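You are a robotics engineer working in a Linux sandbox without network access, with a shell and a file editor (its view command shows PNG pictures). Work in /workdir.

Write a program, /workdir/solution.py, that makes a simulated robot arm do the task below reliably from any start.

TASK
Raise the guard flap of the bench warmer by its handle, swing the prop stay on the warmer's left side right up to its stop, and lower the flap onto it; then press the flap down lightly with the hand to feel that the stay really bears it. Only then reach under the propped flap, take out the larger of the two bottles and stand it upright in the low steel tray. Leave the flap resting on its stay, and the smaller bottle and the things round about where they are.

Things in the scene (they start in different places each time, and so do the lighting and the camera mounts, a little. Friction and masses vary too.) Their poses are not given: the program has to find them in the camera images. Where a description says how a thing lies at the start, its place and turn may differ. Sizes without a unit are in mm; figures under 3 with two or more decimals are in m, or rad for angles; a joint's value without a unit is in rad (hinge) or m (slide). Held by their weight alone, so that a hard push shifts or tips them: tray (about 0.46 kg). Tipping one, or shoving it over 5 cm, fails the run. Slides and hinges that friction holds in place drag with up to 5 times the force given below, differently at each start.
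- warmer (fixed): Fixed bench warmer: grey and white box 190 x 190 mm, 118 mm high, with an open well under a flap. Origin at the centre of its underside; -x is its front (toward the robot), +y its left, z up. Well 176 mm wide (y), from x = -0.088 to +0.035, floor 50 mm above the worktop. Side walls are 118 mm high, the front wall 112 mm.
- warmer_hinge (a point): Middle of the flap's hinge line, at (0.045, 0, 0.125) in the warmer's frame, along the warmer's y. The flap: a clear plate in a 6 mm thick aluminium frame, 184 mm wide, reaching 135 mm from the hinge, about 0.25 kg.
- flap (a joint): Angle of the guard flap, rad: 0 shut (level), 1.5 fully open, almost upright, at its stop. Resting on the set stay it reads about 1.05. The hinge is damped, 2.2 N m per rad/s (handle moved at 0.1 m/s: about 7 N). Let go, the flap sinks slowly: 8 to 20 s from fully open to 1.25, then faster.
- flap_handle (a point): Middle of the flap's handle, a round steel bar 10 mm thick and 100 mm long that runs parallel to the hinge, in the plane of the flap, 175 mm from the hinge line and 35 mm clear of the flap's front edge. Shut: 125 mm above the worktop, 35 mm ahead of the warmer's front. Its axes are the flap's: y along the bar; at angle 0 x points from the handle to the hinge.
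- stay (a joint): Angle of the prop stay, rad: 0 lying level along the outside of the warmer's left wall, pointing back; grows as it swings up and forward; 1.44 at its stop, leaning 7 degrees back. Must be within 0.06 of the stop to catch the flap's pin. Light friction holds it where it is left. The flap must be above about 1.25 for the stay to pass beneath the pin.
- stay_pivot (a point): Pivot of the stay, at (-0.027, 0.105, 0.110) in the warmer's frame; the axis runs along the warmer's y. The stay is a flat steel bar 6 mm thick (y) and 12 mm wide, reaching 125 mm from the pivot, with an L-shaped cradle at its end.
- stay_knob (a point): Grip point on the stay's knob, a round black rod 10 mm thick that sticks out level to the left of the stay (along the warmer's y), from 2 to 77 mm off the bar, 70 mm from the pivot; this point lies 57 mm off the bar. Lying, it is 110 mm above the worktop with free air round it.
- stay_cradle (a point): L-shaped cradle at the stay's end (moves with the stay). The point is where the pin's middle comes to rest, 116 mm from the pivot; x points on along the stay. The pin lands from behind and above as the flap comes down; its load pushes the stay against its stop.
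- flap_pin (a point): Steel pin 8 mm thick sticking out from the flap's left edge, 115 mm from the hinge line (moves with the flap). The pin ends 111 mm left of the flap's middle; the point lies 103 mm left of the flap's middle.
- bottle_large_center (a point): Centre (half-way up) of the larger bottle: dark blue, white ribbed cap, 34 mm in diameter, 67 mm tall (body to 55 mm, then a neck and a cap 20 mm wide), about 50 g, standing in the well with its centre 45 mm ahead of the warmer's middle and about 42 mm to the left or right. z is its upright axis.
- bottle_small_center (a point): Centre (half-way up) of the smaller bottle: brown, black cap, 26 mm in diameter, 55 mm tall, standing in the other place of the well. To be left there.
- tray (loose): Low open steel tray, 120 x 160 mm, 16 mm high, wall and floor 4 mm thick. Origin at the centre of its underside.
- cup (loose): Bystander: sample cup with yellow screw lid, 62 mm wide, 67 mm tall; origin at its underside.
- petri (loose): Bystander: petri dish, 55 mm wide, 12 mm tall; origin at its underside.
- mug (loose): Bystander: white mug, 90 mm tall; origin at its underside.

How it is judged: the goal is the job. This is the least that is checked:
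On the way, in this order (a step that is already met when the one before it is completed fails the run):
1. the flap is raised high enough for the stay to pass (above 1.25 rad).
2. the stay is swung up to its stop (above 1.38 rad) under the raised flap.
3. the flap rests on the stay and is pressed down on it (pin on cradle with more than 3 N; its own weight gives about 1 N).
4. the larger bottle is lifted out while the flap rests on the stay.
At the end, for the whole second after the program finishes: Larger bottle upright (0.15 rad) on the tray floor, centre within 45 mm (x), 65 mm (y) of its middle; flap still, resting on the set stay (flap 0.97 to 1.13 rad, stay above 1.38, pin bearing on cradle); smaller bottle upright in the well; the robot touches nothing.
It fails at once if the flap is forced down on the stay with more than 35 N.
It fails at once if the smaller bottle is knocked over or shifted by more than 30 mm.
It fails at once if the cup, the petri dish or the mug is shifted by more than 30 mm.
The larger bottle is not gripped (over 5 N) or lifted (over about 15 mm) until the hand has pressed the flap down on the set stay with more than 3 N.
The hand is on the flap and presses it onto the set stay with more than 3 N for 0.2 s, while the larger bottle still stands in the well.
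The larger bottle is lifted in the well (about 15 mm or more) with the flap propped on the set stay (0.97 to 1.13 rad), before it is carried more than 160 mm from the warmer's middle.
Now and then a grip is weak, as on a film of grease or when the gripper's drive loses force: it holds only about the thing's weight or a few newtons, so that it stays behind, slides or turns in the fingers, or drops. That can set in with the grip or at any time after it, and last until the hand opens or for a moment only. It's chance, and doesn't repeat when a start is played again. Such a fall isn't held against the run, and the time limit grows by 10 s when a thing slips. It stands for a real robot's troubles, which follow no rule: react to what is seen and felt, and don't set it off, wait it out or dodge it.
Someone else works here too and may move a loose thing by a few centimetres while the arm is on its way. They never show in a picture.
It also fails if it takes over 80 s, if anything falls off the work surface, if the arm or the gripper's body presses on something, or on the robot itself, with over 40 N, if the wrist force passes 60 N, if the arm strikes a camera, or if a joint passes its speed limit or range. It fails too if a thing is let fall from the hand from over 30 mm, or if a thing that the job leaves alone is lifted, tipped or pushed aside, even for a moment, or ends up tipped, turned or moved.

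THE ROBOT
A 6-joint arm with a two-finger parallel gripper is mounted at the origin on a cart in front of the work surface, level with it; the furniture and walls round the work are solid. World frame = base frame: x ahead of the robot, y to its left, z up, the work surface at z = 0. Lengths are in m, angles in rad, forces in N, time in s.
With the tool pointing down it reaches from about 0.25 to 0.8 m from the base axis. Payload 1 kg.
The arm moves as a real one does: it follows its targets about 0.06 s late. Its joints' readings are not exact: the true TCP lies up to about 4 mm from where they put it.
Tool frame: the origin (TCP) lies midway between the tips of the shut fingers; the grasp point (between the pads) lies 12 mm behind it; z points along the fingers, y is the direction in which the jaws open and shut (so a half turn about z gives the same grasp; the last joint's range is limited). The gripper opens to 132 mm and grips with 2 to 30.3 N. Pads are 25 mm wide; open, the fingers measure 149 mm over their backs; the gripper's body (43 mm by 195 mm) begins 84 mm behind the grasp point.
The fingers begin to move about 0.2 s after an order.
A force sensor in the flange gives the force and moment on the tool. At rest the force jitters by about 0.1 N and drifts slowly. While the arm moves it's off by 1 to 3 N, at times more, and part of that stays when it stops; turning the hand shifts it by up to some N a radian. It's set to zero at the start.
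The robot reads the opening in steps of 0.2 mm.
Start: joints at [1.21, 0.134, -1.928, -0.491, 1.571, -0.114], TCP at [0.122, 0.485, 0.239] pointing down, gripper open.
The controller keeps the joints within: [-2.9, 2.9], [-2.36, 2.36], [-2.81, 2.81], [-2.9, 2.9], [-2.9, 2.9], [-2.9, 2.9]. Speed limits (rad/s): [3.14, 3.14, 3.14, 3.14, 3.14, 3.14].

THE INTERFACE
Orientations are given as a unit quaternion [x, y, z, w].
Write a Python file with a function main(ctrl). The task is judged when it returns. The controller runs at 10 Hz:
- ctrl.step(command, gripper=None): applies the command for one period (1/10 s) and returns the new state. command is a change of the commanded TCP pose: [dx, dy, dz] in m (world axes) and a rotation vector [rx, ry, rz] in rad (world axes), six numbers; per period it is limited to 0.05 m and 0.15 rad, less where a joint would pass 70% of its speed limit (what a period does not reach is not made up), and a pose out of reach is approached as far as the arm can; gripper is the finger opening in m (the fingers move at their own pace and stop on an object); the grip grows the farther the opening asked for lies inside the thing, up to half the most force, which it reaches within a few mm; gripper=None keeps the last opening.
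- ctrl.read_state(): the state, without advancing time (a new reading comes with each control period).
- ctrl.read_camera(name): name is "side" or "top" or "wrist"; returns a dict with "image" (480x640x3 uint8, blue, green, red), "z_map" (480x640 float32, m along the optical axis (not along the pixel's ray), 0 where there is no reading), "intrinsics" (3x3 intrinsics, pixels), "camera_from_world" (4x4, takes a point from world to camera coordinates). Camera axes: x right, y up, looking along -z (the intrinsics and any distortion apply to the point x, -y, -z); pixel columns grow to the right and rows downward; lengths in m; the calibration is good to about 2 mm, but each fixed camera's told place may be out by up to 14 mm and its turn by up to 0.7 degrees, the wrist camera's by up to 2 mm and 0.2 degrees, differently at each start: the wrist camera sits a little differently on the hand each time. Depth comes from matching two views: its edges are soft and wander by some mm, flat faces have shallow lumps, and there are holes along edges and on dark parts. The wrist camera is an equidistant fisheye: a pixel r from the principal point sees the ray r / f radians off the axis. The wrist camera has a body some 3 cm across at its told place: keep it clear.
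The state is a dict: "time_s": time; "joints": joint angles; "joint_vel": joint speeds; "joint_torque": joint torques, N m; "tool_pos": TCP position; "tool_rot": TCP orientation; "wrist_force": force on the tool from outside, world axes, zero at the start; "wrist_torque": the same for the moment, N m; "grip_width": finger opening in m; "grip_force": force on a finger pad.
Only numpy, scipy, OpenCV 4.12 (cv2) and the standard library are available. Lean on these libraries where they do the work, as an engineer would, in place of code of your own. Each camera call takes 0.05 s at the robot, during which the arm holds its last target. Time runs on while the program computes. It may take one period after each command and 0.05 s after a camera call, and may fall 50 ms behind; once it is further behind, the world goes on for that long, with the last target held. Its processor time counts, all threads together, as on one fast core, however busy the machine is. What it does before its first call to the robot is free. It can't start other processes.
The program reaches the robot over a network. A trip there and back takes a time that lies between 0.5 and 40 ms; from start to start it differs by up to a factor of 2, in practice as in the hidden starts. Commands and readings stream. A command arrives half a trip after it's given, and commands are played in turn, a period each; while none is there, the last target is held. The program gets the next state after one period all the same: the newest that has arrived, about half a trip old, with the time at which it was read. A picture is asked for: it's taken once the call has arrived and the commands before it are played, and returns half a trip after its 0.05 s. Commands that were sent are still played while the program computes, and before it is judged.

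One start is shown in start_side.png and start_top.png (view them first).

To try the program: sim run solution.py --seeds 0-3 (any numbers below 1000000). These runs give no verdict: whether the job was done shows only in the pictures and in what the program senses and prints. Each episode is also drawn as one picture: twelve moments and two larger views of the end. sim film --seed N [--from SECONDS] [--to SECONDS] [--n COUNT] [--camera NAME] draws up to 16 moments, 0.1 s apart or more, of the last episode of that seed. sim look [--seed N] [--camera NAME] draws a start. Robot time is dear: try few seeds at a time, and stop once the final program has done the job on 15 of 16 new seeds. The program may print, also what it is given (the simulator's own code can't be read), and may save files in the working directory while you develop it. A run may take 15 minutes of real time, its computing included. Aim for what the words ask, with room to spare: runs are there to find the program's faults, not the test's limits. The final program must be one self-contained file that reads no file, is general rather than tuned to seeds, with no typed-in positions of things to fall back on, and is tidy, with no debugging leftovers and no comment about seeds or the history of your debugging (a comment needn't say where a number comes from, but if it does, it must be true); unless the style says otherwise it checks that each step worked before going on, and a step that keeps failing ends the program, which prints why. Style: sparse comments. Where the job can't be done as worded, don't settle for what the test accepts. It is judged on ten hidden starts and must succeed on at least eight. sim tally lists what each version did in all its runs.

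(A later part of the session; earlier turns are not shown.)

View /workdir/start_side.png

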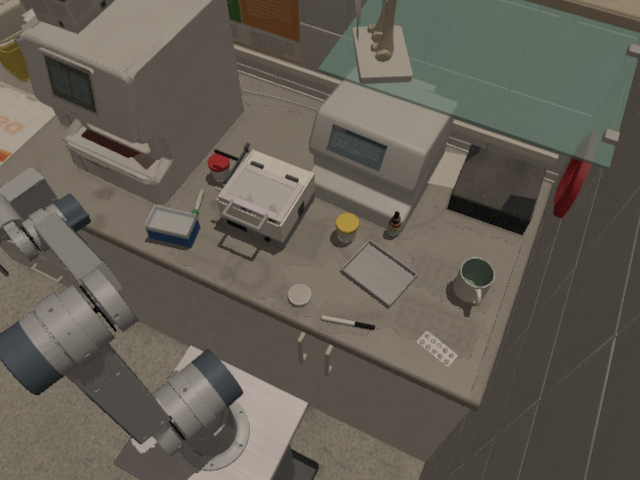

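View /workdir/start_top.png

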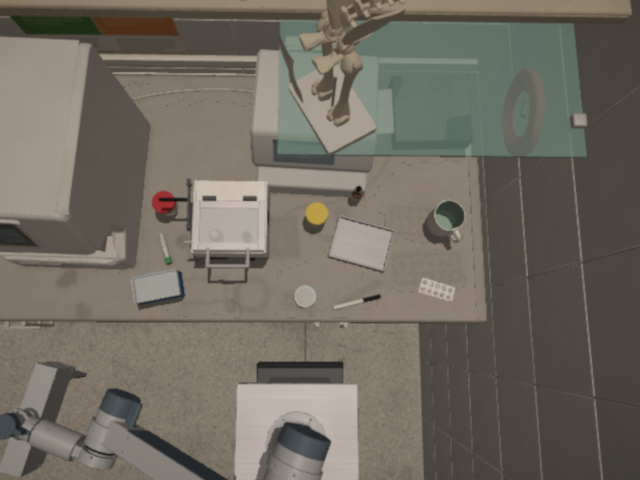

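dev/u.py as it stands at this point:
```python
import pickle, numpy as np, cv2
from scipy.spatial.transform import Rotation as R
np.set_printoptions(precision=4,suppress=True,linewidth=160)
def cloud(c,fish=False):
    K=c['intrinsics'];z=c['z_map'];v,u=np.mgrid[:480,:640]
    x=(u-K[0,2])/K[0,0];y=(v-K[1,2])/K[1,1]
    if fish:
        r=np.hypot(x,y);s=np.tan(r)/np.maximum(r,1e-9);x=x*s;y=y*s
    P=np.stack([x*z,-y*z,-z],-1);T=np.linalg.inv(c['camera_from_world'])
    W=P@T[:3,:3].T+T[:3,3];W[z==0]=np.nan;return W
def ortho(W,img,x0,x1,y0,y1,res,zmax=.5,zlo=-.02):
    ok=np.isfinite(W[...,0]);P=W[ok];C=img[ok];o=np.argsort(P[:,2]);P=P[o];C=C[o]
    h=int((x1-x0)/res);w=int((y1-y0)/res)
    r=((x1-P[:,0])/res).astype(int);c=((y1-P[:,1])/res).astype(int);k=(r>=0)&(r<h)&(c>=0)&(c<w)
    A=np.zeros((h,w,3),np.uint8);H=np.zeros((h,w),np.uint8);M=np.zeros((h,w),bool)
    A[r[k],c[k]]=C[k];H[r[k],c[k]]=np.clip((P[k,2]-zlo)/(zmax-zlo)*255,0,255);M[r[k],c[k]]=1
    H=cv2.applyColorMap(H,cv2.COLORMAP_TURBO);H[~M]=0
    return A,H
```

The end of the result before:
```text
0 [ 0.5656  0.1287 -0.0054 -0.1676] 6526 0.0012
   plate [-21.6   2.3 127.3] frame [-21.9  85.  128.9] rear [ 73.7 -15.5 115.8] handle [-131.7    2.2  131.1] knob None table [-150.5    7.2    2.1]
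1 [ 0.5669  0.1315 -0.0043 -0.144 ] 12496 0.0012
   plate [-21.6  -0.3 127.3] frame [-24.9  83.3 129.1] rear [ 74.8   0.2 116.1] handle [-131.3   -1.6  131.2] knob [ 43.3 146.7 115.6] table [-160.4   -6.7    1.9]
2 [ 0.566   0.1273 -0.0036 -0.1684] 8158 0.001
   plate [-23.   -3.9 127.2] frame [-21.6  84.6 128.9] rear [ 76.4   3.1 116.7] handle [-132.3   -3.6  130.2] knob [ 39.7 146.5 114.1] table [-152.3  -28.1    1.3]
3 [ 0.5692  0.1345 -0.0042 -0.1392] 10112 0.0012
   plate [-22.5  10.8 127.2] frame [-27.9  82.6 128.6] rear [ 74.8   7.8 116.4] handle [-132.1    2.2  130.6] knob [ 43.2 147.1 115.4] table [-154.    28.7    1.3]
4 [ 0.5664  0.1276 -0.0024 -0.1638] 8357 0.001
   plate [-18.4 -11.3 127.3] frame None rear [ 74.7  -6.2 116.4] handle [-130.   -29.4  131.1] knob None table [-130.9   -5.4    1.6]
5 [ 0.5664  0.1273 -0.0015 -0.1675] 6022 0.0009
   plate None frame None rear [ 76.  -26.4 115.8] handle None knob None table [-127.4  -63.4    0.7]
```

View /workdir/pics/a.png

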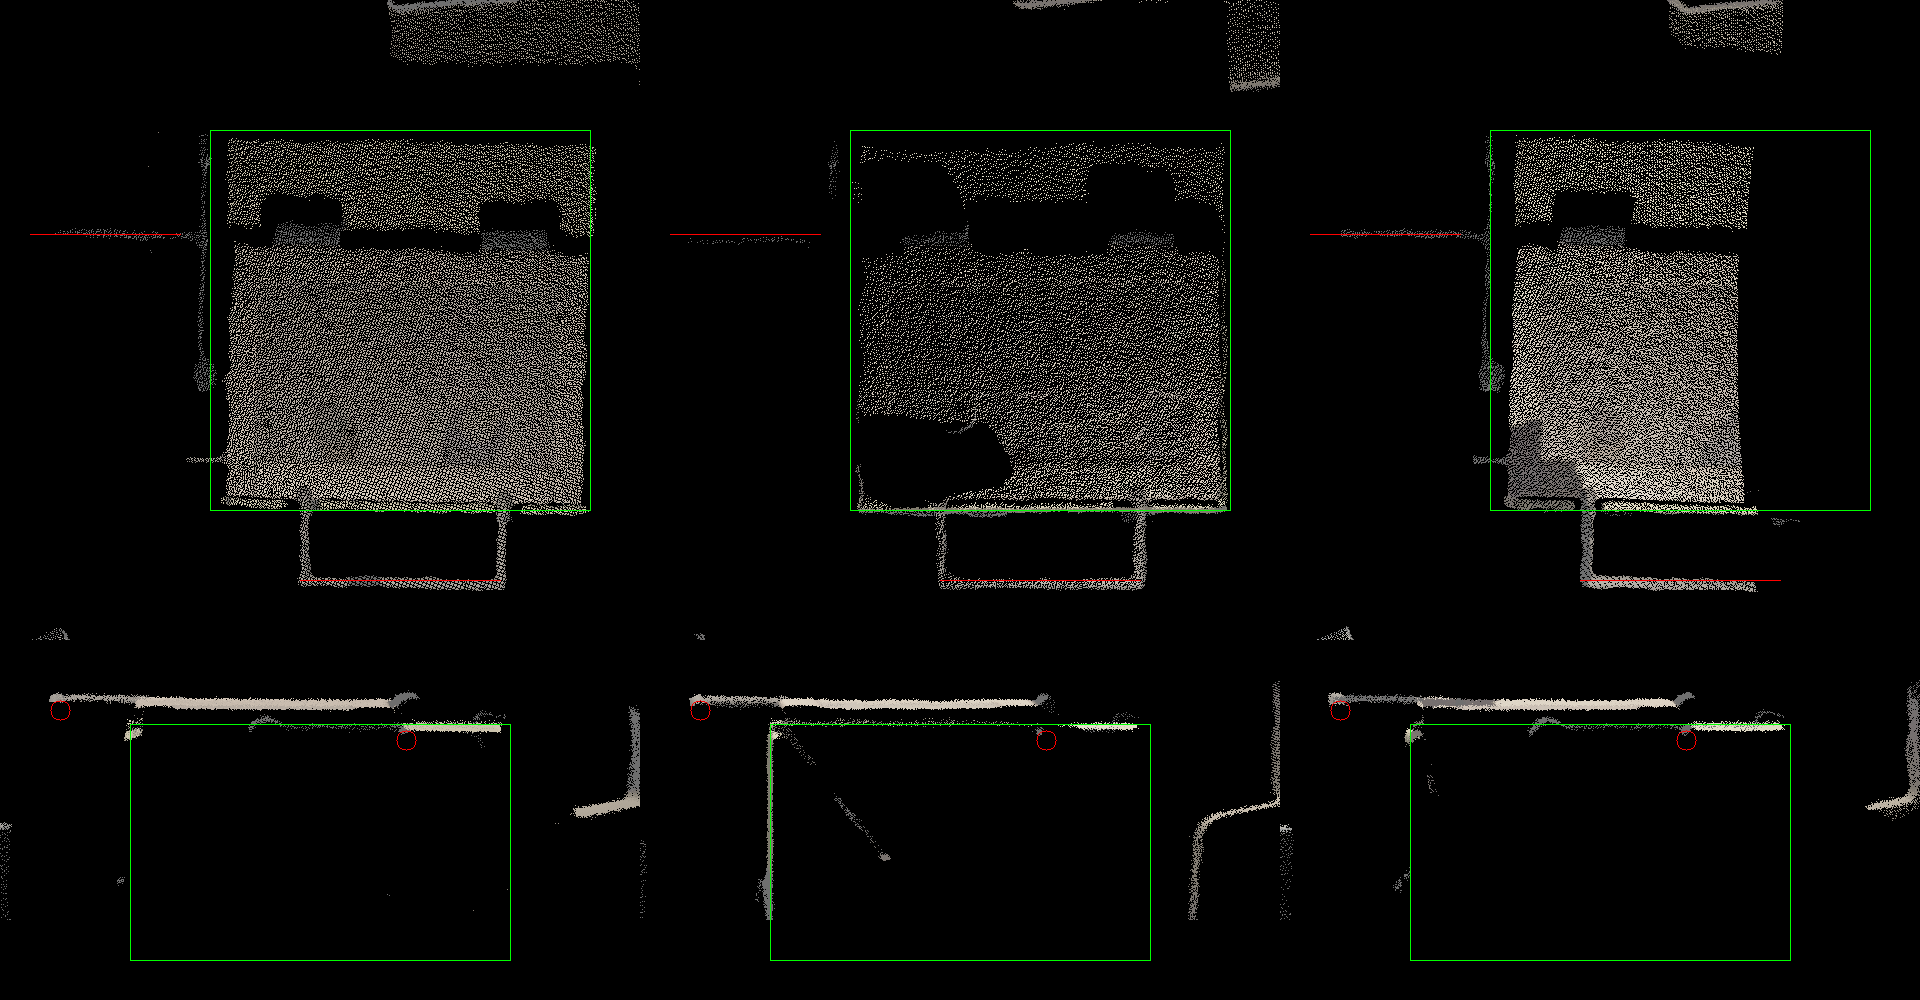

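```bash
cd /workdir; cat > solution.py <<'E'
"""Prop the bench warmer's flap on its stay, test it, and move the larger bottle to the tray."""
from dataclasses import dataclass

import cv2
import numpy as np
from scipy.ndimage import uniform_filter1d
from scipy.optimize import least_squares
from scipy.spatial.transform import Rotation

cv2.setNumThreads(1)

PERIOD = 0.1
TRIES = 3
UP = np.array([0.0, 0.0, 1.0])

FLAP_OPEN = 1.5
FLAP_PROPPED = (0.97, 1.13)
FLAP_CLEAR = 1.36       # lowest angle that leaves time to swing the stay under the sinking pin
STAY_STOP = 1.44
STAY_SET = 1.38
PRESS_FORCE = 6.0
ROD_DEPTH = 0.018       # how far the fingertips reach past the handle or the knob


class Failure(Exception):
    pass


def norm(v):
    return np.linalg.norm(v, axis=-1)


def hand_rotation(yaw, tilt, roll=0.0):
    """Fingers tilted from straight down toward `yaw`; roll 0 has the camera on top, pi/2 on the right."""
    return Rotation.from_euler("ZYXZ"[:3], [yaw, -tilt, np.pi]) * Rotation.from_euler("z", roll)


# ---------------------------------------------------------------- robot

@dataclass
class View:
    points: np.ndarray
    colours: np.ndarray
    eye: np.ndarray
    time: float


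class Robot:
    def __init__(self, ctrl):
        self.ctrl = ctrl
        self.state = ctrl.read_state()
        self.rays = {}
        self.sync()
        self.tare()

    @property
    def tcp(self):
        return np.array(self.state["tool_pos"])

    @property
    def tool(self):
        return Rotation.from_quat(self.state["tool_rot"])

    @property
    def force(self):
        return np.array(self.state["wrist_force"]) - self.bias

    @property
    def width(self):
        return self.state["grip_width"]

    @property
    def time(self):
        return self.state["time_s"]

    def sync(self):
        self.pos, self.rot = self.tcp, self.tool

    def tare(self):
        self.bias = np.array(self.state["wrist_force"])

    def step(self, pos=None, rot=None, grip=None):
        pos = self.pos if pos is None else pos
        rot = self.rot if rot is None else rot
        self.state = self.ctrl.step(np.r_[pos - self.pos, (rot * self.rot.inv()).as_rotvec()], grip)
        self.pos, self.rot = np.array(pos), rot

    def hold(self, periods, grip=None):
        for _ in range(periods):
            self.step(grip=grip)

    def fingers(self, opening):
        """Order an opening and wait until the fingers have stopped."""
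        self.hold(3, opening)
        for _ in range(10):
            before = self.width
            self.step()
            if abs(self.width - before) < 0.001:
                break

    def move(self, *points, rot=None, speed=0.25, grip=None, stop=None):
        """Glide through the points, turning evenly on the way. Returns False if `stop` ended it early."""
        start = self.rot
        turn = np.zeros(3) if rot is None else (rot * start.inv()).as_rotvec()
        path = np.array([self.pos, *points])
        along = np.r_[0, np.cumsum(norm(np.diff(path, axis=0)) + 1e-9)]
        periods = int(np.ceil(max(along[-1] / speed, norm(turn) / 1.1, PERIOD) / PERIOD))
        share = np.clip(np.arange(-1, periods + 3) / periods, 0, 1)
        knots = np.column_stack([np.interp(share * along[-1], along, c) for c in path.T] + [share])
        for knot in uniform_filter1d(knots, 3, axis=0, mode="nearest")[1:-1]:
            self.step(knot[:3], Rotation.from_rotvec(turn * knot[3]) * start, grip)
            if stop and stop():
                return False
        return True

    def settle(self):
        """Come to rest in free air and take the measured pose and force as the reference."""
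        self.hold(2)
        self.sync()
        self.tare()

    def approach(self, point, speed=0.1):
        """Straight move that should touch nothing; backs out and returns False if it does."""
        start = self.pos
        if self.move(point, speed=speed, stop=lambda: norm(self.force) > 8.0):
            return True
        self.move(start, speed=speed)
        return False

    def look(self, camera="wrist", stride=2):
        """World points of a depth picture, without the smeared edges and without the hand."""
        shot = self.ctrl.read_camera(camera)
        if (camera, stride) not in self.rays:
            k = shot["intrinsics"]
            v, u = np.mgrid[0:480:stride, 0:640:stride]
            xy = np.stack([(u - k[0, 2]) / k[0, 0], (k[1, 2] - v) / k[1, 1]], -1)
            if camera == "wrist":
                angle = np.maximum(norm(xy), 1e-6)[..., None]
                xy *= np.tan(angle) / angle
            self.rays[camera, stride] = np.dstack([xy, -np.ones(u.shape)]).astype(np.float32)
        depth = shot["z_map"][::stride, ::stride]
        grid = self.rays[camera, stride] * np.where(depth > 0, depth, np.nan)[..., None]
        normal = np.cross(grid[1:-1, 2:] - grid[1:-1, :-2], grid[2:, 1:-1] - grid[:-2, 1:-1])
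        grid = grid[1:-1, 1:-1]
        facing = np.abs(np.einsum("ijk,ijk->ij", normal, grid)) > 0.3 * norm(normal) * norm(grid)
        pose = np.linalg.inv(shot["camera_from_world"])
        points = grid[facing] @ pose[:3, :3].T + pose[:3, 3]
        colours = shot["image"][::stride, ::stride][1:-1, 1:-1][facing]
        x, y, z = ((points - self.tcp) @ self.tool.as_matrix()).T
        gap = np.abs(y) - self.width / 2
        finger = (gap > -0.003) & (gap < 0.02) & (z < 0.008)
        body = (z < -0.07) & (z > -0.25) & (np.abs(y) < 0.11)
        keep = ~((finger & (np.abs(x) < 0.02)) | (body & (np.abs(x) < 0.03)))
        return View(points[keep], colours[keep], pose[:3, 3], self.time)


# ---------------------------------------------------------------- shapes and fitting

class Frame:
    """An upright frame: origin and yaw."""

    def __init__(self, x, y, z, yaw):
        self.origin, self.yaw = np.array([x, y, z]), yaw
        self.axes = Rotation.from_euler("z", yaw).as_matrix()

    def world(self, *xyz):
        return self.origin + self.axes @ xyz

    def local(self, points):
        return (points - self.origin) @ self.axes


def to_box(points, centre, half):
    d = np.abs(points - centre) - half
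    return norm(np.maximum(d, 0)) + np.minimum(d.max(axis=1), 0)


def to_rod(points, start, end, radius):
    line = np.subtract(end, start)
    offset = points - start
    return norm(offset - np.clip(offset @ line / (line @ line), 0, 1)[:, None] * line) - radius


def to_shut_warmer(points):
    mirrored = np.column_stack([points[:, 0], np.abs(points[:, 1]), points[:, 2]])
    return np.min([to_box(points, [0, 0, 0.0575], [0.095, 0.095, 0.0575]),
                   to_box(points, [-0.0225, 0, 0.1], [0.0675, 0.092, 0.0265]),
                   to_rod(mirrored, [-0.13, 0, 0.125], [-0.13, 0.05, 0.125], 0.005),
                   to_rod(mirrored, [-0.13, 0.05, 0.125], [-0.09, 0.05, 0.125], 0.004)], axis=0)


def thin(points, count):
    return points[::max(1, len(points) // count)]


def fit_frame(points, frame, distance, gates):
    """Refine a frame so that the points lie on a shape; also returns the share that then do."""
    pose = np.r_[frame.origin, frame.yaw]
    for gate in gates:
        near = points[np.abs(distance(Frame(*pose).local(points))) < gate]
        if len(near) < 50:
            return frame, 0.0
        pose = least_squares(lambda p: distance(Frame(*p).local(near)), pose, loss="soft_l1",
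                             f_scale=0.001, x_scale=[1, 1, 1, 10], max_nfev=12).x
    frame = Frame(*pose)
    return frame, np.mean(np.abs(distance(frame.local(points))) < 0.003)


def plan_view(points, corner, shape, cell):
    """Mask of the cells (row x, column y) that hold a point."""
    index = np.floor((points[:, :2] - corner) / cell).astype(int)
    index = index[((index >= 0) & (index < shape)).all(axis=1)]
    mask = np.zeros(shape, np.uint8)
    mask[index[:, 0], index[:, 1]] = 1
    return mask


def disc(size):
    return cv2.getStructuringElement(cv2.MORPH_ELLIPSE, (size, size))


# ---------------------------------------------------------------- the warmer

def spot_warmer(robot):
    """Rough pose from the overhead camera: the square patch at the height of the shut flap."""
    points = robot.look("top", stride=1).points
    cell, corner = 0.004, np.array([0.2, -0.6])
    mask = plan_view(points[np.abs(points[:, 2] - 0.125) < 0.03], corner, (175, 300), cell)
    mask = cv2.morphologyEx(cv2.morphologyEx(mask, cv2.MORPH_CLOSE, disc(7)), cv2.MORPH_OPEN, disc(13))
    outlines, _ = cv2.findContours(mask, cv2.RETR_EXTERNAL, cv2.CHAIN_APPROX_SIMPLE)
    boxes = [cv2.minAreaRect(outline[:, 0, ::-1].astype(np.float32)) for outline in outlines]
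    errors = [norm(np.array(size) * cell - 0.185) for _, size, _ in boxes]
    if not boxes or min(errors) > 0.06:
        return None
    centre, _, degrees = boxes[np.argmin(errors)]
    return Frame(*(corner + (np.array(centre) + 0.5) * cell), 0.0, np.radians((degrees + 45) % 90 - 45))


def refine_warmer(view, warmer, gates):
    x, y, z = warmer.local(view.points).T
    near = (x > -0.16) & (x < 0.07) & (np.abs(y) < 0.095 + gates[0]) & (z > 0.03) & (z < 0.15)
    warmer, share = fit_frame(thin(view.points[near], 2000), warmer, to_shut_warmer, gates)
    print('warmer', warmer.origin, warmer.yaw, share)
    return warmer if share > 0.6 else None


class Lever:
    """A rod that swings about an axis along the warmer's y; `lying` is the sign of its x at angle 0."""

    def __init__(self, warmer, pivot, radius, lying):
        self.warmer, self.pivot, self.radius, self.lying = warmer, np.array(pivot), radius, lying

    def outward(self, angle):
        return self.warmer.axes @ [self.lying * np.cos(angle), 0, np.sin(angle)]

    def rising(self, angle):
        return self.outward(angle + np.pi / 2)

    def point(self, angle):
        return self.warmer.world(*self.pivot) + self.radius * self.outward(angle)

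    def polar(self, points):
        """Angle, radius and offset along the axis."""
        x, y, z = (self.warmer.local(points) - self.pivot).T
        return np.arctan2(z, self.lying * x), np.hypot(x, z), y


def common_angle(angles, spread, least):
    """The angle that most points agree on, or None."""
    if len(angles) < least:
        return None
    counts, edges = np.histogram(angles, np.arange(-0.2, 1.8, spread / 2))
    near = angles[np.abs(angles - edges[np.argmax(counts)] - spread / 4) < spread]
    return float(np.median(near)) if len(near) >= least else None


class Job:
    def __init__(self, ctrl):
        self.robot = Robot(ctrl)

    def retry(self, step, complaint):
        for _ in range(TRIES):
            result = step()
            if result:
                return result
        raise Failure(complaint)

    def survey(self):
        robot = self.robot
        rough = self.retry(lambda: spot_warmer(robot), "the warmer is not to be seen from above")
        robot.move(rough.world(-0.22, 0.1, 0.26), rough.world(-0.14, -0.2, 0.25),
                   rot=hand_rotation(rough.yaw, 0.5), speed=0.3)
        robot.settle()
        first = robot.look()
        rough = refine_warmer(first, rough, (0.035, 0.012, 0.005)) or rough
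        robot.move(rough.world(-0.13, -0.07, 0.21), rot=hand_rotation(rough.yaw, 0.5, np.pi / 2), grip=0.026)
        robot.settle()
        self.warmer = self.retry(lambda: refine_warmer(robot.look(), rough, (0.012, 0.005, 0.004)),
                                 "the warmer's shape does not fit the wrist picture")
        self.flap = Lever(self.warmer, (0.045, 0, 0.125), 0.175, -1)
        self.stay = Lever(self.warmer, (-0.027, 0.162, 0.110), 0.07, 1)
        self.at_handle = hand_rotation(self.warmer.yaw, 0.5, np.pi / 2)
        # Leaning a little to the right keeps the wrist off what stands left of the warmer.
        self.at_knob = hand_rotation(self.warmer.yaw, 0.78, np.pi / 2) * Rotation.from_euler("y", -0.12)

    def flap_angle(self, view):
        angle, radius, y = self.flap.polar(view.points)
        on_plate = (np.abs(y) < 0.085) & (radius > 0.05) & (radius < 0.13) & (angle > -0.04)
        print('flap', view.time, common_angle(angle[on_plate], 0.04, 60), on_plate.sum())
        return common_angle(angle[on_plate], 0.04, 60)

    def stay_angle(self, view):
        sight = view.points - view.eye
        angle, radius, y = self.stay.polar(view.points + 0.004 * sight / norm(sight)[:, None])
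        on_knob = (y > -0.04) & (y < 0.02) & (np.abs(radius - self.stay.radius) < 0.008)
        print('stay', view.time, common_angle(angle[on_knob], 0.1, 15), on_knob.sum(), np.median(radius[on_knob]))
        return common_angle(angle[on_knob], 0.1, 15)

    def reach(self, lever, angle, rot, standoff=0.0):
        return lever.point(angle) + (ROD_DEPTH - standoff) * rot.apply(UP)

    def felt_angle(self, lever):
        """Angle of the lever whose rod lies between the pads."""
        robot = self.robot
        return lever.polar(robot.tcp - ROD_DEPTH * robot.tool.apply(UP))[0]

    def holds_rod(self):
        return 0.006 < self.robot.width < 0.016

    def grip_rod(self, lever, angle):
        robot = self.robot
        if not robot.approach(self.reach(lever, angle, robot.rot), speed=0.15):
            return False
        robot.fingers(0.004)
        return self.holds_rod()

    def let_go(self, opening=0.035):
        robot = self.robot
        robot.hold(3, opening)
        robot.move(robot.pos - 0.04 * robot.rot.apply(UP), speed=0.2)

    def swing(self, lever, start, expected, speed, resistance):
        """Carry the gripped rod along its arc until it meets a stop near `expected`.

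        Returns the angle at which it stopped, or None if the rod was lost or nothing stopped it."""
        robot = self.robot
        sense = np.sign(expected - start)
        angle, pace, slack = start, 0.0, robot.pos - lever.point(start)
        while True:
            left = sense * (expected - angle) * lever.radius
            if left < -0.015 or not self.holds_rod():
                return None
            load = -sense * robot.force @ lever.rising(angle)
            print(f'   {robot.time:.1f} a {angle:.3f} felt {self.felt_angle(lever):.3f} load {load:.1f} rad {robot.force @ lever.outward(angle):.1f} w {robot.width:.4f} gf {robot.state["grip_force"]:.1f} v {pace:.3f}')
            if load > (resistance if left < 0.008 and pace < 0.03 else 22.0):
                return self.felt_angle(lever)
            pace = min(speed, pace + 0.04, max(0.015, 4.0 * (left - 0.004)))
            angle += sense * pace * PERIOD / lever.radius
            # Give way along the radius, so that a misjudged pivot does not bind.
            strain = robot.force @ lever.outward(angle)
            slack += lever.outward(angle) * np.clip(7e-5 * (strain - np.clip(strain, -2, 2)), -0.001, 0.001)
            robot.step(lever.point(angle) + slack)

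    def take_handle(self):
        """Grip the handle wherever the flap is, allowing for its sinking; returns its angle."""
        robot = self.robot
        first = robot.look(stride=3)
        before = self.flap_angle(first)
        if before is None:
            return None
        before = before if before > 0.05 else 0.0
        robot.move(self.reach(self.flap, before, self.at_handle, 0.045), rot=self.at_handle,
                   grip=0.026 + 0.03 * min(before, 1.0))
        robot.settle()
        second = robot.look(stride=3)
        angle = self.flap_angle(second)
        if angle is None:
            return None
        sinking = np.clip((before - angle) / (second.time - first.time), 0, 0.2)
        angle = angle - 0.9 * sinking
        angle = angle if angle > 0.05 else 0.0
        robot.move(self.reach(self.flap, angle, self.at_handle, 0.04))
        return angle if self.grip_rod(self.flap, angle) else None

    def face_flap(self):
        self.robot.move(self.warmer.world(-0.1, 0, 0.32), rot=self.at_handle)
        self.robot.settle()

    def raise_flap(self):
        robot = self.robot
        angle = self.take_handle()
        if angle is not None:
            angle = self.swing(self.flap, angle, FLAP_OPEN, 0.09, 5.0)
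        self.let_go()
        if angle is not None and angle > FLAP_OPEN - 0.06:
            return True
        self.face_flap()
        return False

    def set_stay(self):
        robot, warmer = self.robot, self.warmer
        beside = warmer.world(-0.01, 0.16, 0.3)
        robot.move(beside, self.reach(self.stay, 0.0, self.at_knob, 0.045), rot=self.at_knob, speed=0.35)
        robot.settle()
        view = robot.look(stride=3)
        flap, stay = self.flap_angle(view), self.stay_angle(view)
        if self.grip_rod(self.stay, 0.0):
            print(self.swing(self.stay, 0.0, STAY_STOP, 0.08, 6.0))
        self.let_go()
        robot.settle()
        view = robot.look(stride=3)
        flap, stay = self.flap_angle(view), self.stay_angle(view)
        robot.move(warmer.world(-0.08, 0.15, 0.3), warmer.world(-0.08, 0, 0.33), rot=self.at_handle)
        robot.settle()

    def lower_flap(self):
        robot = self.robot
        angle = self.take_handle()
        angle = self.swing(self.flap, angle, 1.05, 0.04, 3.5)
        robot.fingers(0.02)
        robot.hold(2)
        robot.tare()
        for i in range(40):
            load = robot.force @ self.flap.rising(angle)
            print(f'  press {load:.1f} {self.felt_angle(self.flap):.3f} {robot.width:.4f}', robot.force.round(1))
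            robot.step(robot.pos - self.flap.rising(angle) * np.clip((PRESS_FORCE - load) * 1.5e-4, -0.001, 0.001))
        robot.move(self.reach(self.flap, angle, robot.rot))
        self.let_go()

    def run(self):
        robot = self.robot
        self.survey()
        self.retry(self.raise_flap, "the flap would not come up")
        self.set_stay()
        self.lower_flap()
        warmer = self.warmer
        rot = hand_rotation(warmer.yaw, 0.73)
        robot.move(warmer.world(-0.13, 0, 0.29), warmer.world(-0.13, 0, 0.25), rot=rot, grip=0.06)
        robot.move(warmer.world(-0.1, 0, 0.17))
        robot.settle()
        view = robot.look()
        flap, stay = self.flap_angle(view), self.stay_angle(view)


def main(ctrl):
    try:
        Job(ctrl).run()
    except Failure as failure:
        print("Stopped:", failure)
E
cat > dev/wrap.py <<'E'

_main = main
def main(ctrl):
    import pickle, traceback
    class C:
        log=[];pics=[]
        def step(s,c,g=None):
            st=ctrl.step(c,g);s.log.append(st);return st
        def read_state(s): return ctrl.read_state()
        def read_camera(s,n):
            p=ctrl.read_camera(n);s.pics.append((n,p,s.log[-1] if s.log else ctrl.read_state()));return p
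    c=C()
    try: _main(c)
    except Exception: print(traceback.format_exc())
    Q=np.array([s['joints'] for s in c.log]);print('qmin',Q.min(0).round(2),'qmax',Q.max(0).round(2))
    tag=int(c.pics[0][1]['camera_from_world'][0,3]*1e6)%10000;print('tag',tag)
    pickle.dump((c.log,c.pics),open(f'/workdir/data/r{tag}.pkl','wb'))
E
cat > dev/go.sh <<'E'
cd /workdir; cat solution.py $2 dev/wrap.py > dev/t.py; sim run dev/t.py --seeds $1
E
cd dev; python3 -c "
import sys;sys.path.insert(0,'..')
from solution import *
r=hand_rotation(0,.78,np.pi/2);print(r.as_matrix().round(2));print((r*Rotation.from_euler('y',-.12)).as_matrix().round(2))"
```

```text
[[ 0.   -0.71  0.7 ]
 [-1.   -0.   -0.  ]
 [ 0.   -0.7  -0.71]]
[[ 0.08 -0.71  0.7 ]
 [-0.99 -0.    0.12]
 [-0.09 -0.7  -0.71]]
```

```bash
cd /workdir; bash dev/go.sh 0
```

```text
seed 0: ran (20.43 s, 0.12 s of it while the program computed)
  peaks (forces smoothed over 0.04 s; joint_speed as a share of its limit): {'wrist_N': 30.41, 'joint_speed': 0.44}
  printed:
    warmer [ 0.56667243  0.12871674 -0.00118244] -0.16444879898996348 0.9779808890735355
    warmer [ 0.56641505  0.12827157 -0.00205509] -0.17072323110108548 0.9793423271500843
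    flap 4.7667 0.014518965765520333 1983
    flap 5.725 0.01306863411129557 3477
       7.1 a 0.000 felt 0.000 load -0.5 rad 11.8 w 0.0098 gf 15.1 v 0.000
       7.2 a 0.023 felt 0.002 load 3.7 rad 6.2 w 0.0098 gf 15.1 v 0.040
       7.3 a 0.069 felt 0.025 load 7.7 rad -0.6 w 0.0098 gf 15.1 v 0.080
       7.4 a 0.120 felt 0.074 load 8.8 rad -2.3 w 0.0098 gf 15.1 v 0.090
       7.5 a 0.171 felt 0.130 load 8.5 rad -13.5 w 0.0098 gf 15.1 v 0.090
       7.6 a 0.223 felt 0.181 load 7.7 rad -9.0 w 0.0098 gf 15.1 v 0.090
       7.7 a 0.274 felt 0.226 load 7.9 rad -4.0 w 0.0098 gf 15.1 v 0.090
       7.8 a 0.326 felt 0.271 load 7.8 rad -1.4 w 0.0098 gf 15.1 v 0.090
       7.9 a 0.377 felt 0.318 load 7.8 rad 1.5 w 0.0098 gf 15.1 v 0.090
       8.0 a 0.429 felt 0.365 load 8.4 rad 5.7 w 0.0098 gf 15.1 v 0.090
       8.1 a 0.480 felt 0.413 load 8.6 rad 9.3 w 0.0098 gf 15.1 v 0.090
       8.2 a 0.531 felt 0.462 load 9.1 rad 13.1 w 0.0098 gf 15.1 v 0.090
       8.3 a 0.583 felt 0.513 load 9.6 rad 12.1 w 0.0098 gf 15.1 v 0.090
       8.4 a 0.634 felt 0.566 load 9.6 rad 9.4 w 0.0098 gf 15.1 v 0.090
       8.5 a 0.686 felt 0.619 load 9.7 rad 9.0 w 0.0098 gf 15.1 v 0.090
       8.6 a 0.737 felt 0.673 load 10.1 rad 10.4 w 0.0098 gf 15.1 v 0.090
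       8.7 a 0.789 felt 0.726 load 9.2 rad 10.9 w 0.0098 gf 15.1 v 0.090
       8.8 a 0.840 felt 0.779 load 9.6 rad 8.7 w 0.0098 gf 15.1 v 0.090
       8.9 a 0.891 felt 0.831 load 8.9 rad 7.8 w 0.0098 gf 15.1 v 0.090
       9.0 a 0.943 felt 0.883 load 9.6 rad 8.4 w 0.0098 gf 15.1 v 0.090
       9.1 a 0.994 felt 0.934 load 8.3 rad -0.5 w 0.0098 gf 15.1 v 0.090
       9.2 a 1.046 felt 0.980 load 7.9 rad -10.2 w 0.0098 gf 15.1 v 0.090
       9.3 a 1.097 felt 1.038 load 9.5 rad -6.5 w 0.0098 gf 15.1 v 0.090
       9.4 a 1.149 felt 1.100 load 9.5 rad -2.4 w 0.0098 gf 15.1 v 0.090
       9.5 a 1.200 felt 1.154 load 8.3 rad -3.1 w 0.0098 gf 15.1 v 0.090
       9.6 a 1.251 felt 1.206 load 7.3 rad -1.9 w 0.0098 gf 15.1 v 0.090
       9.7 a 1.303 felt 1.257 load 8.5 rad -2.3 w 0.0098 gf 15.1 v 0.090
       9.8 a 1.354 felt 1.308 load 7.4 rad -1.2 w 0.0098 gf 15.1 v 0.090
       9.9 a 1.403 felt 1.358 load 7.8 rad -1.2 w 0.0098 gf 15.1 v 0.086
       10.0 a 1.433 felt 1.404 load 6.7 rad -3.7 w 0.0098 gf 15.1 v 0.052
       10.1 a 1.451 felt 1.432 load 3.9 rad -1.7 w 0.0098 gf 15.1 v 0.031
       10.2 a 1.461 felt 1.448 load 3.1 rad -1.6 w 0.0098 gf 15.1 v 0.019
       10.3 a 1.470 felt 1.458 load 2.1 rad 0.2 w 0.0098 gf 15.1 v 0.015
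       10.4 a 1.478 felt 1.466 load 2.8 rad 2.0 w 0.0098 gf 15.1 v 0.015
       10.5 a 1.487 felt 1.474 load 2.5 rad 3.1 w 0.0098 gf 15.1 v 0.015
       10.6 a 1.496 felt 1.483 load 2.1 rad 4.5 w 0.0098 gf 15.1 v 0.015
       10.7 a 1.504 felt 1.489 load 17.3 rad 12.9 w 0.0098 gf 15.1 v 0.015
    flap 12.9083 1.4648680713649358 4043
    stay 12.9083 0.004276250576253641 108 0.06919039969235485
       14.1 a 0.000 felt -0.007 load -0.9 rad -14.8 w 0.0098 gf 15.1 v 0.000
       14.2 a 0.057 felt -0.007 load -0.3 rad -14.3 w 0.0098 gf 15.1 v 0.040
       14.3 a 0.171 felt 0.028 load 7.4 rad -3.0 w 0.0098 gf 15.1 v 0.080
       14.4 a 0.286 felt 0.153 load 7.4 rad -1.3 w 0.0098 gf 15.2 v 0.080
       14.5 a 0.400 felt 0.274 load 7.1 rad -1.8 w 0.0098 gf 15.1 v 0.080
       14.6 a 0.514 felt 0.385 load 7.7 rad -4.0 w 0.0098 gf 15.1 v 0.080
       14.7 a 0.629 felt 0.498 load 7.1 rad -4.4 w 0.0098 gf 15.1 v 0.080
       14.8 a 0.743 felt 0.614 load 6.8 rad -3.8 w 0.0098 gf 15.1 v 0.080
       14.9 a 0.857 felt 0.730 load 6.6 rad -3.8 w 0.0098 gf 15.1 v 0.080
       15.0 a 0.971 felt 0.846 load 5.8 rad -3.8 w 0.0098 gf 15.1 v 0.080
       15.1 a 1.086 felt 0.961 load 5.4 rad -2.6 w 0.0098 gf 15.1 v 0.080
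       15.2 a 1.200 felt 1.073 load 6.7 rad -0.9 w 0.0098 gf 15.1 v 0.080
       15.3 a 1.273 felt 1.181 load 6.4 rad -1.9 w 0.0098 gf 15.1 v 0.051
       15.4 a 1.317 felt 1.248 load 5.8 rad -1.8 w 0.0098 gf 15.1 v 0.031
       15.5 a 1.343 felt 1.285 load 5.2 rad -1.3 w 0.0098 gf 15.2 v 0.018
       15.6 a 1.365 felt 1.308 load 6.3 rad -1.1 w 0.0098 gf 15.2 v 0.015
    1.307785655989892
    flap 16.5917 1.4242259969461983 1914
    stay 16.5917 1.2991465104472126 110 0.06974821428235375
    flap 18.175 1.3991003069554757 1118
    flap 19.05 None 486
    Traceback (most recent call last):
      File "/workdir/dev/t.py", line 462, in main
        try: _main(c)
             ~~~~~^^^
      File "/workdir/dev/t.py", line 447, in main
        Job(ctrl).run()
        ~~~~~~~~~~~~~^^
      File "/workdir/dev/t.py", line 435, in run
        self.lower_flap()
        ~~~~~~~~~~~~~~~^^
      File "/workdir/dev/t.py", line 419, in lower_flap
        angle = self.swing(self.flap, angle, 1.05, 0.04, 3.5)
      File "/workdir/dev/t.py", line 347, in swing
        sense = np.sign(expected - start)
                        ~~~~~~~~~^~~~~~~
    TypeError: unsupported operand type(s) for -: 'float' and 'NoneType'
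    
    qmin [-0.3  -0.26 -2.59 -1.9   1.22 -0.11] qmax [ 1.21  1.02 -1.67 -0.49  1.63  2.13]
    tag 6292
seed 0 drawn, picture: /workdir/pics/film_8_0.png
1 run
```

View /workdir/pics/film_8_0.png

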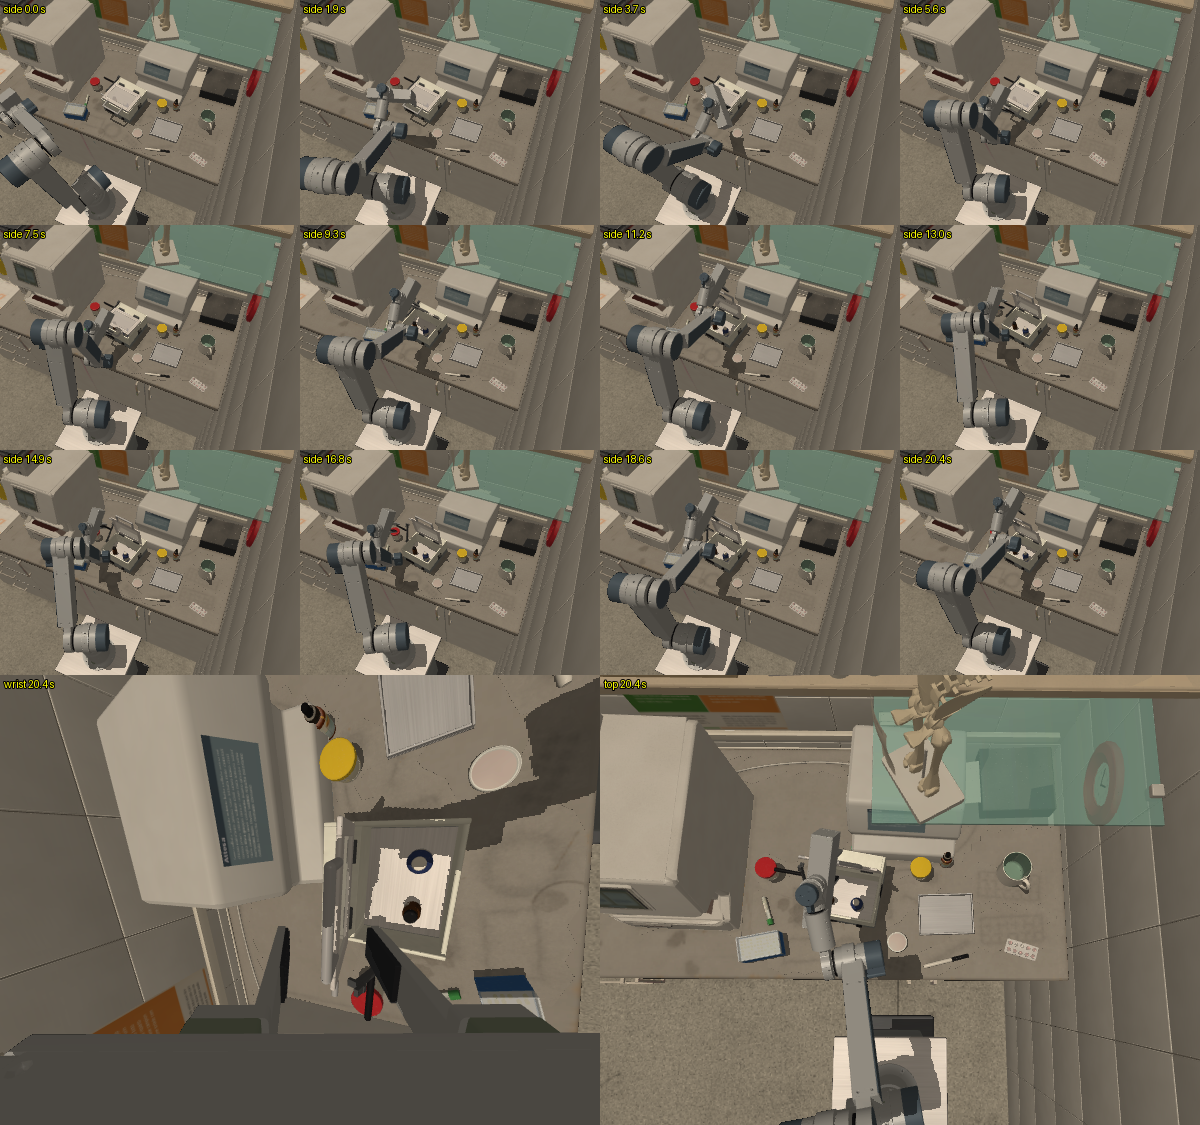

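```bash
cd /workdir/dev; cat > a.py <<'E'
from u import *
log,pics=pickle.load(open('../data/r6292.pkl','rb'))
out=[]
for i in (1,6,7):
    p=pics[i][1];W=cloud(p,1);hsv=cv2.cvtColor(p['image'],cv2.COLOR_BGR2HSV)
    m=cv2.inRange(hsv,(100,90,10),(130,255,255));im=p['image'].copy()
    h=cv2.applyColorMap(np.clip(np.nan_to_num(W[...,2],nan=-1)*1600+25,0,255).astype('u1'),cv2.COLORMAP_TURBO)
    out.append(np.hstack([im,h,cv2.cvtColor(m,8)]))
    n,L,st,c=cv2.connectedComponentsWithStats(m)
    for k in range(1,n):
        if st[k,4]>60:print(i,st[k],np.median(hsv[L==k],0),np.median(im[L==k],0),np.nanmedian(W[L==k],0))
cv2.imwrite('../pics/a.png',np.vstack(out))
E
python3 a.py
```

View /workdir/pics/a.png

```text
1 [   0  329   44   67 1215] [106. 153.  73.] [73. 50. 29.] [0.4051 0.3177 0.0234]
7 [405 156  34  31 400] [113. 109.  64.] [64. 44. 38.] [0.5054 0.0977 0.0936]
7 [501 331  54  25 819] [106. 151.  81.] [81. 55. 33.] [0.4086 0.3162 0.0217]
```

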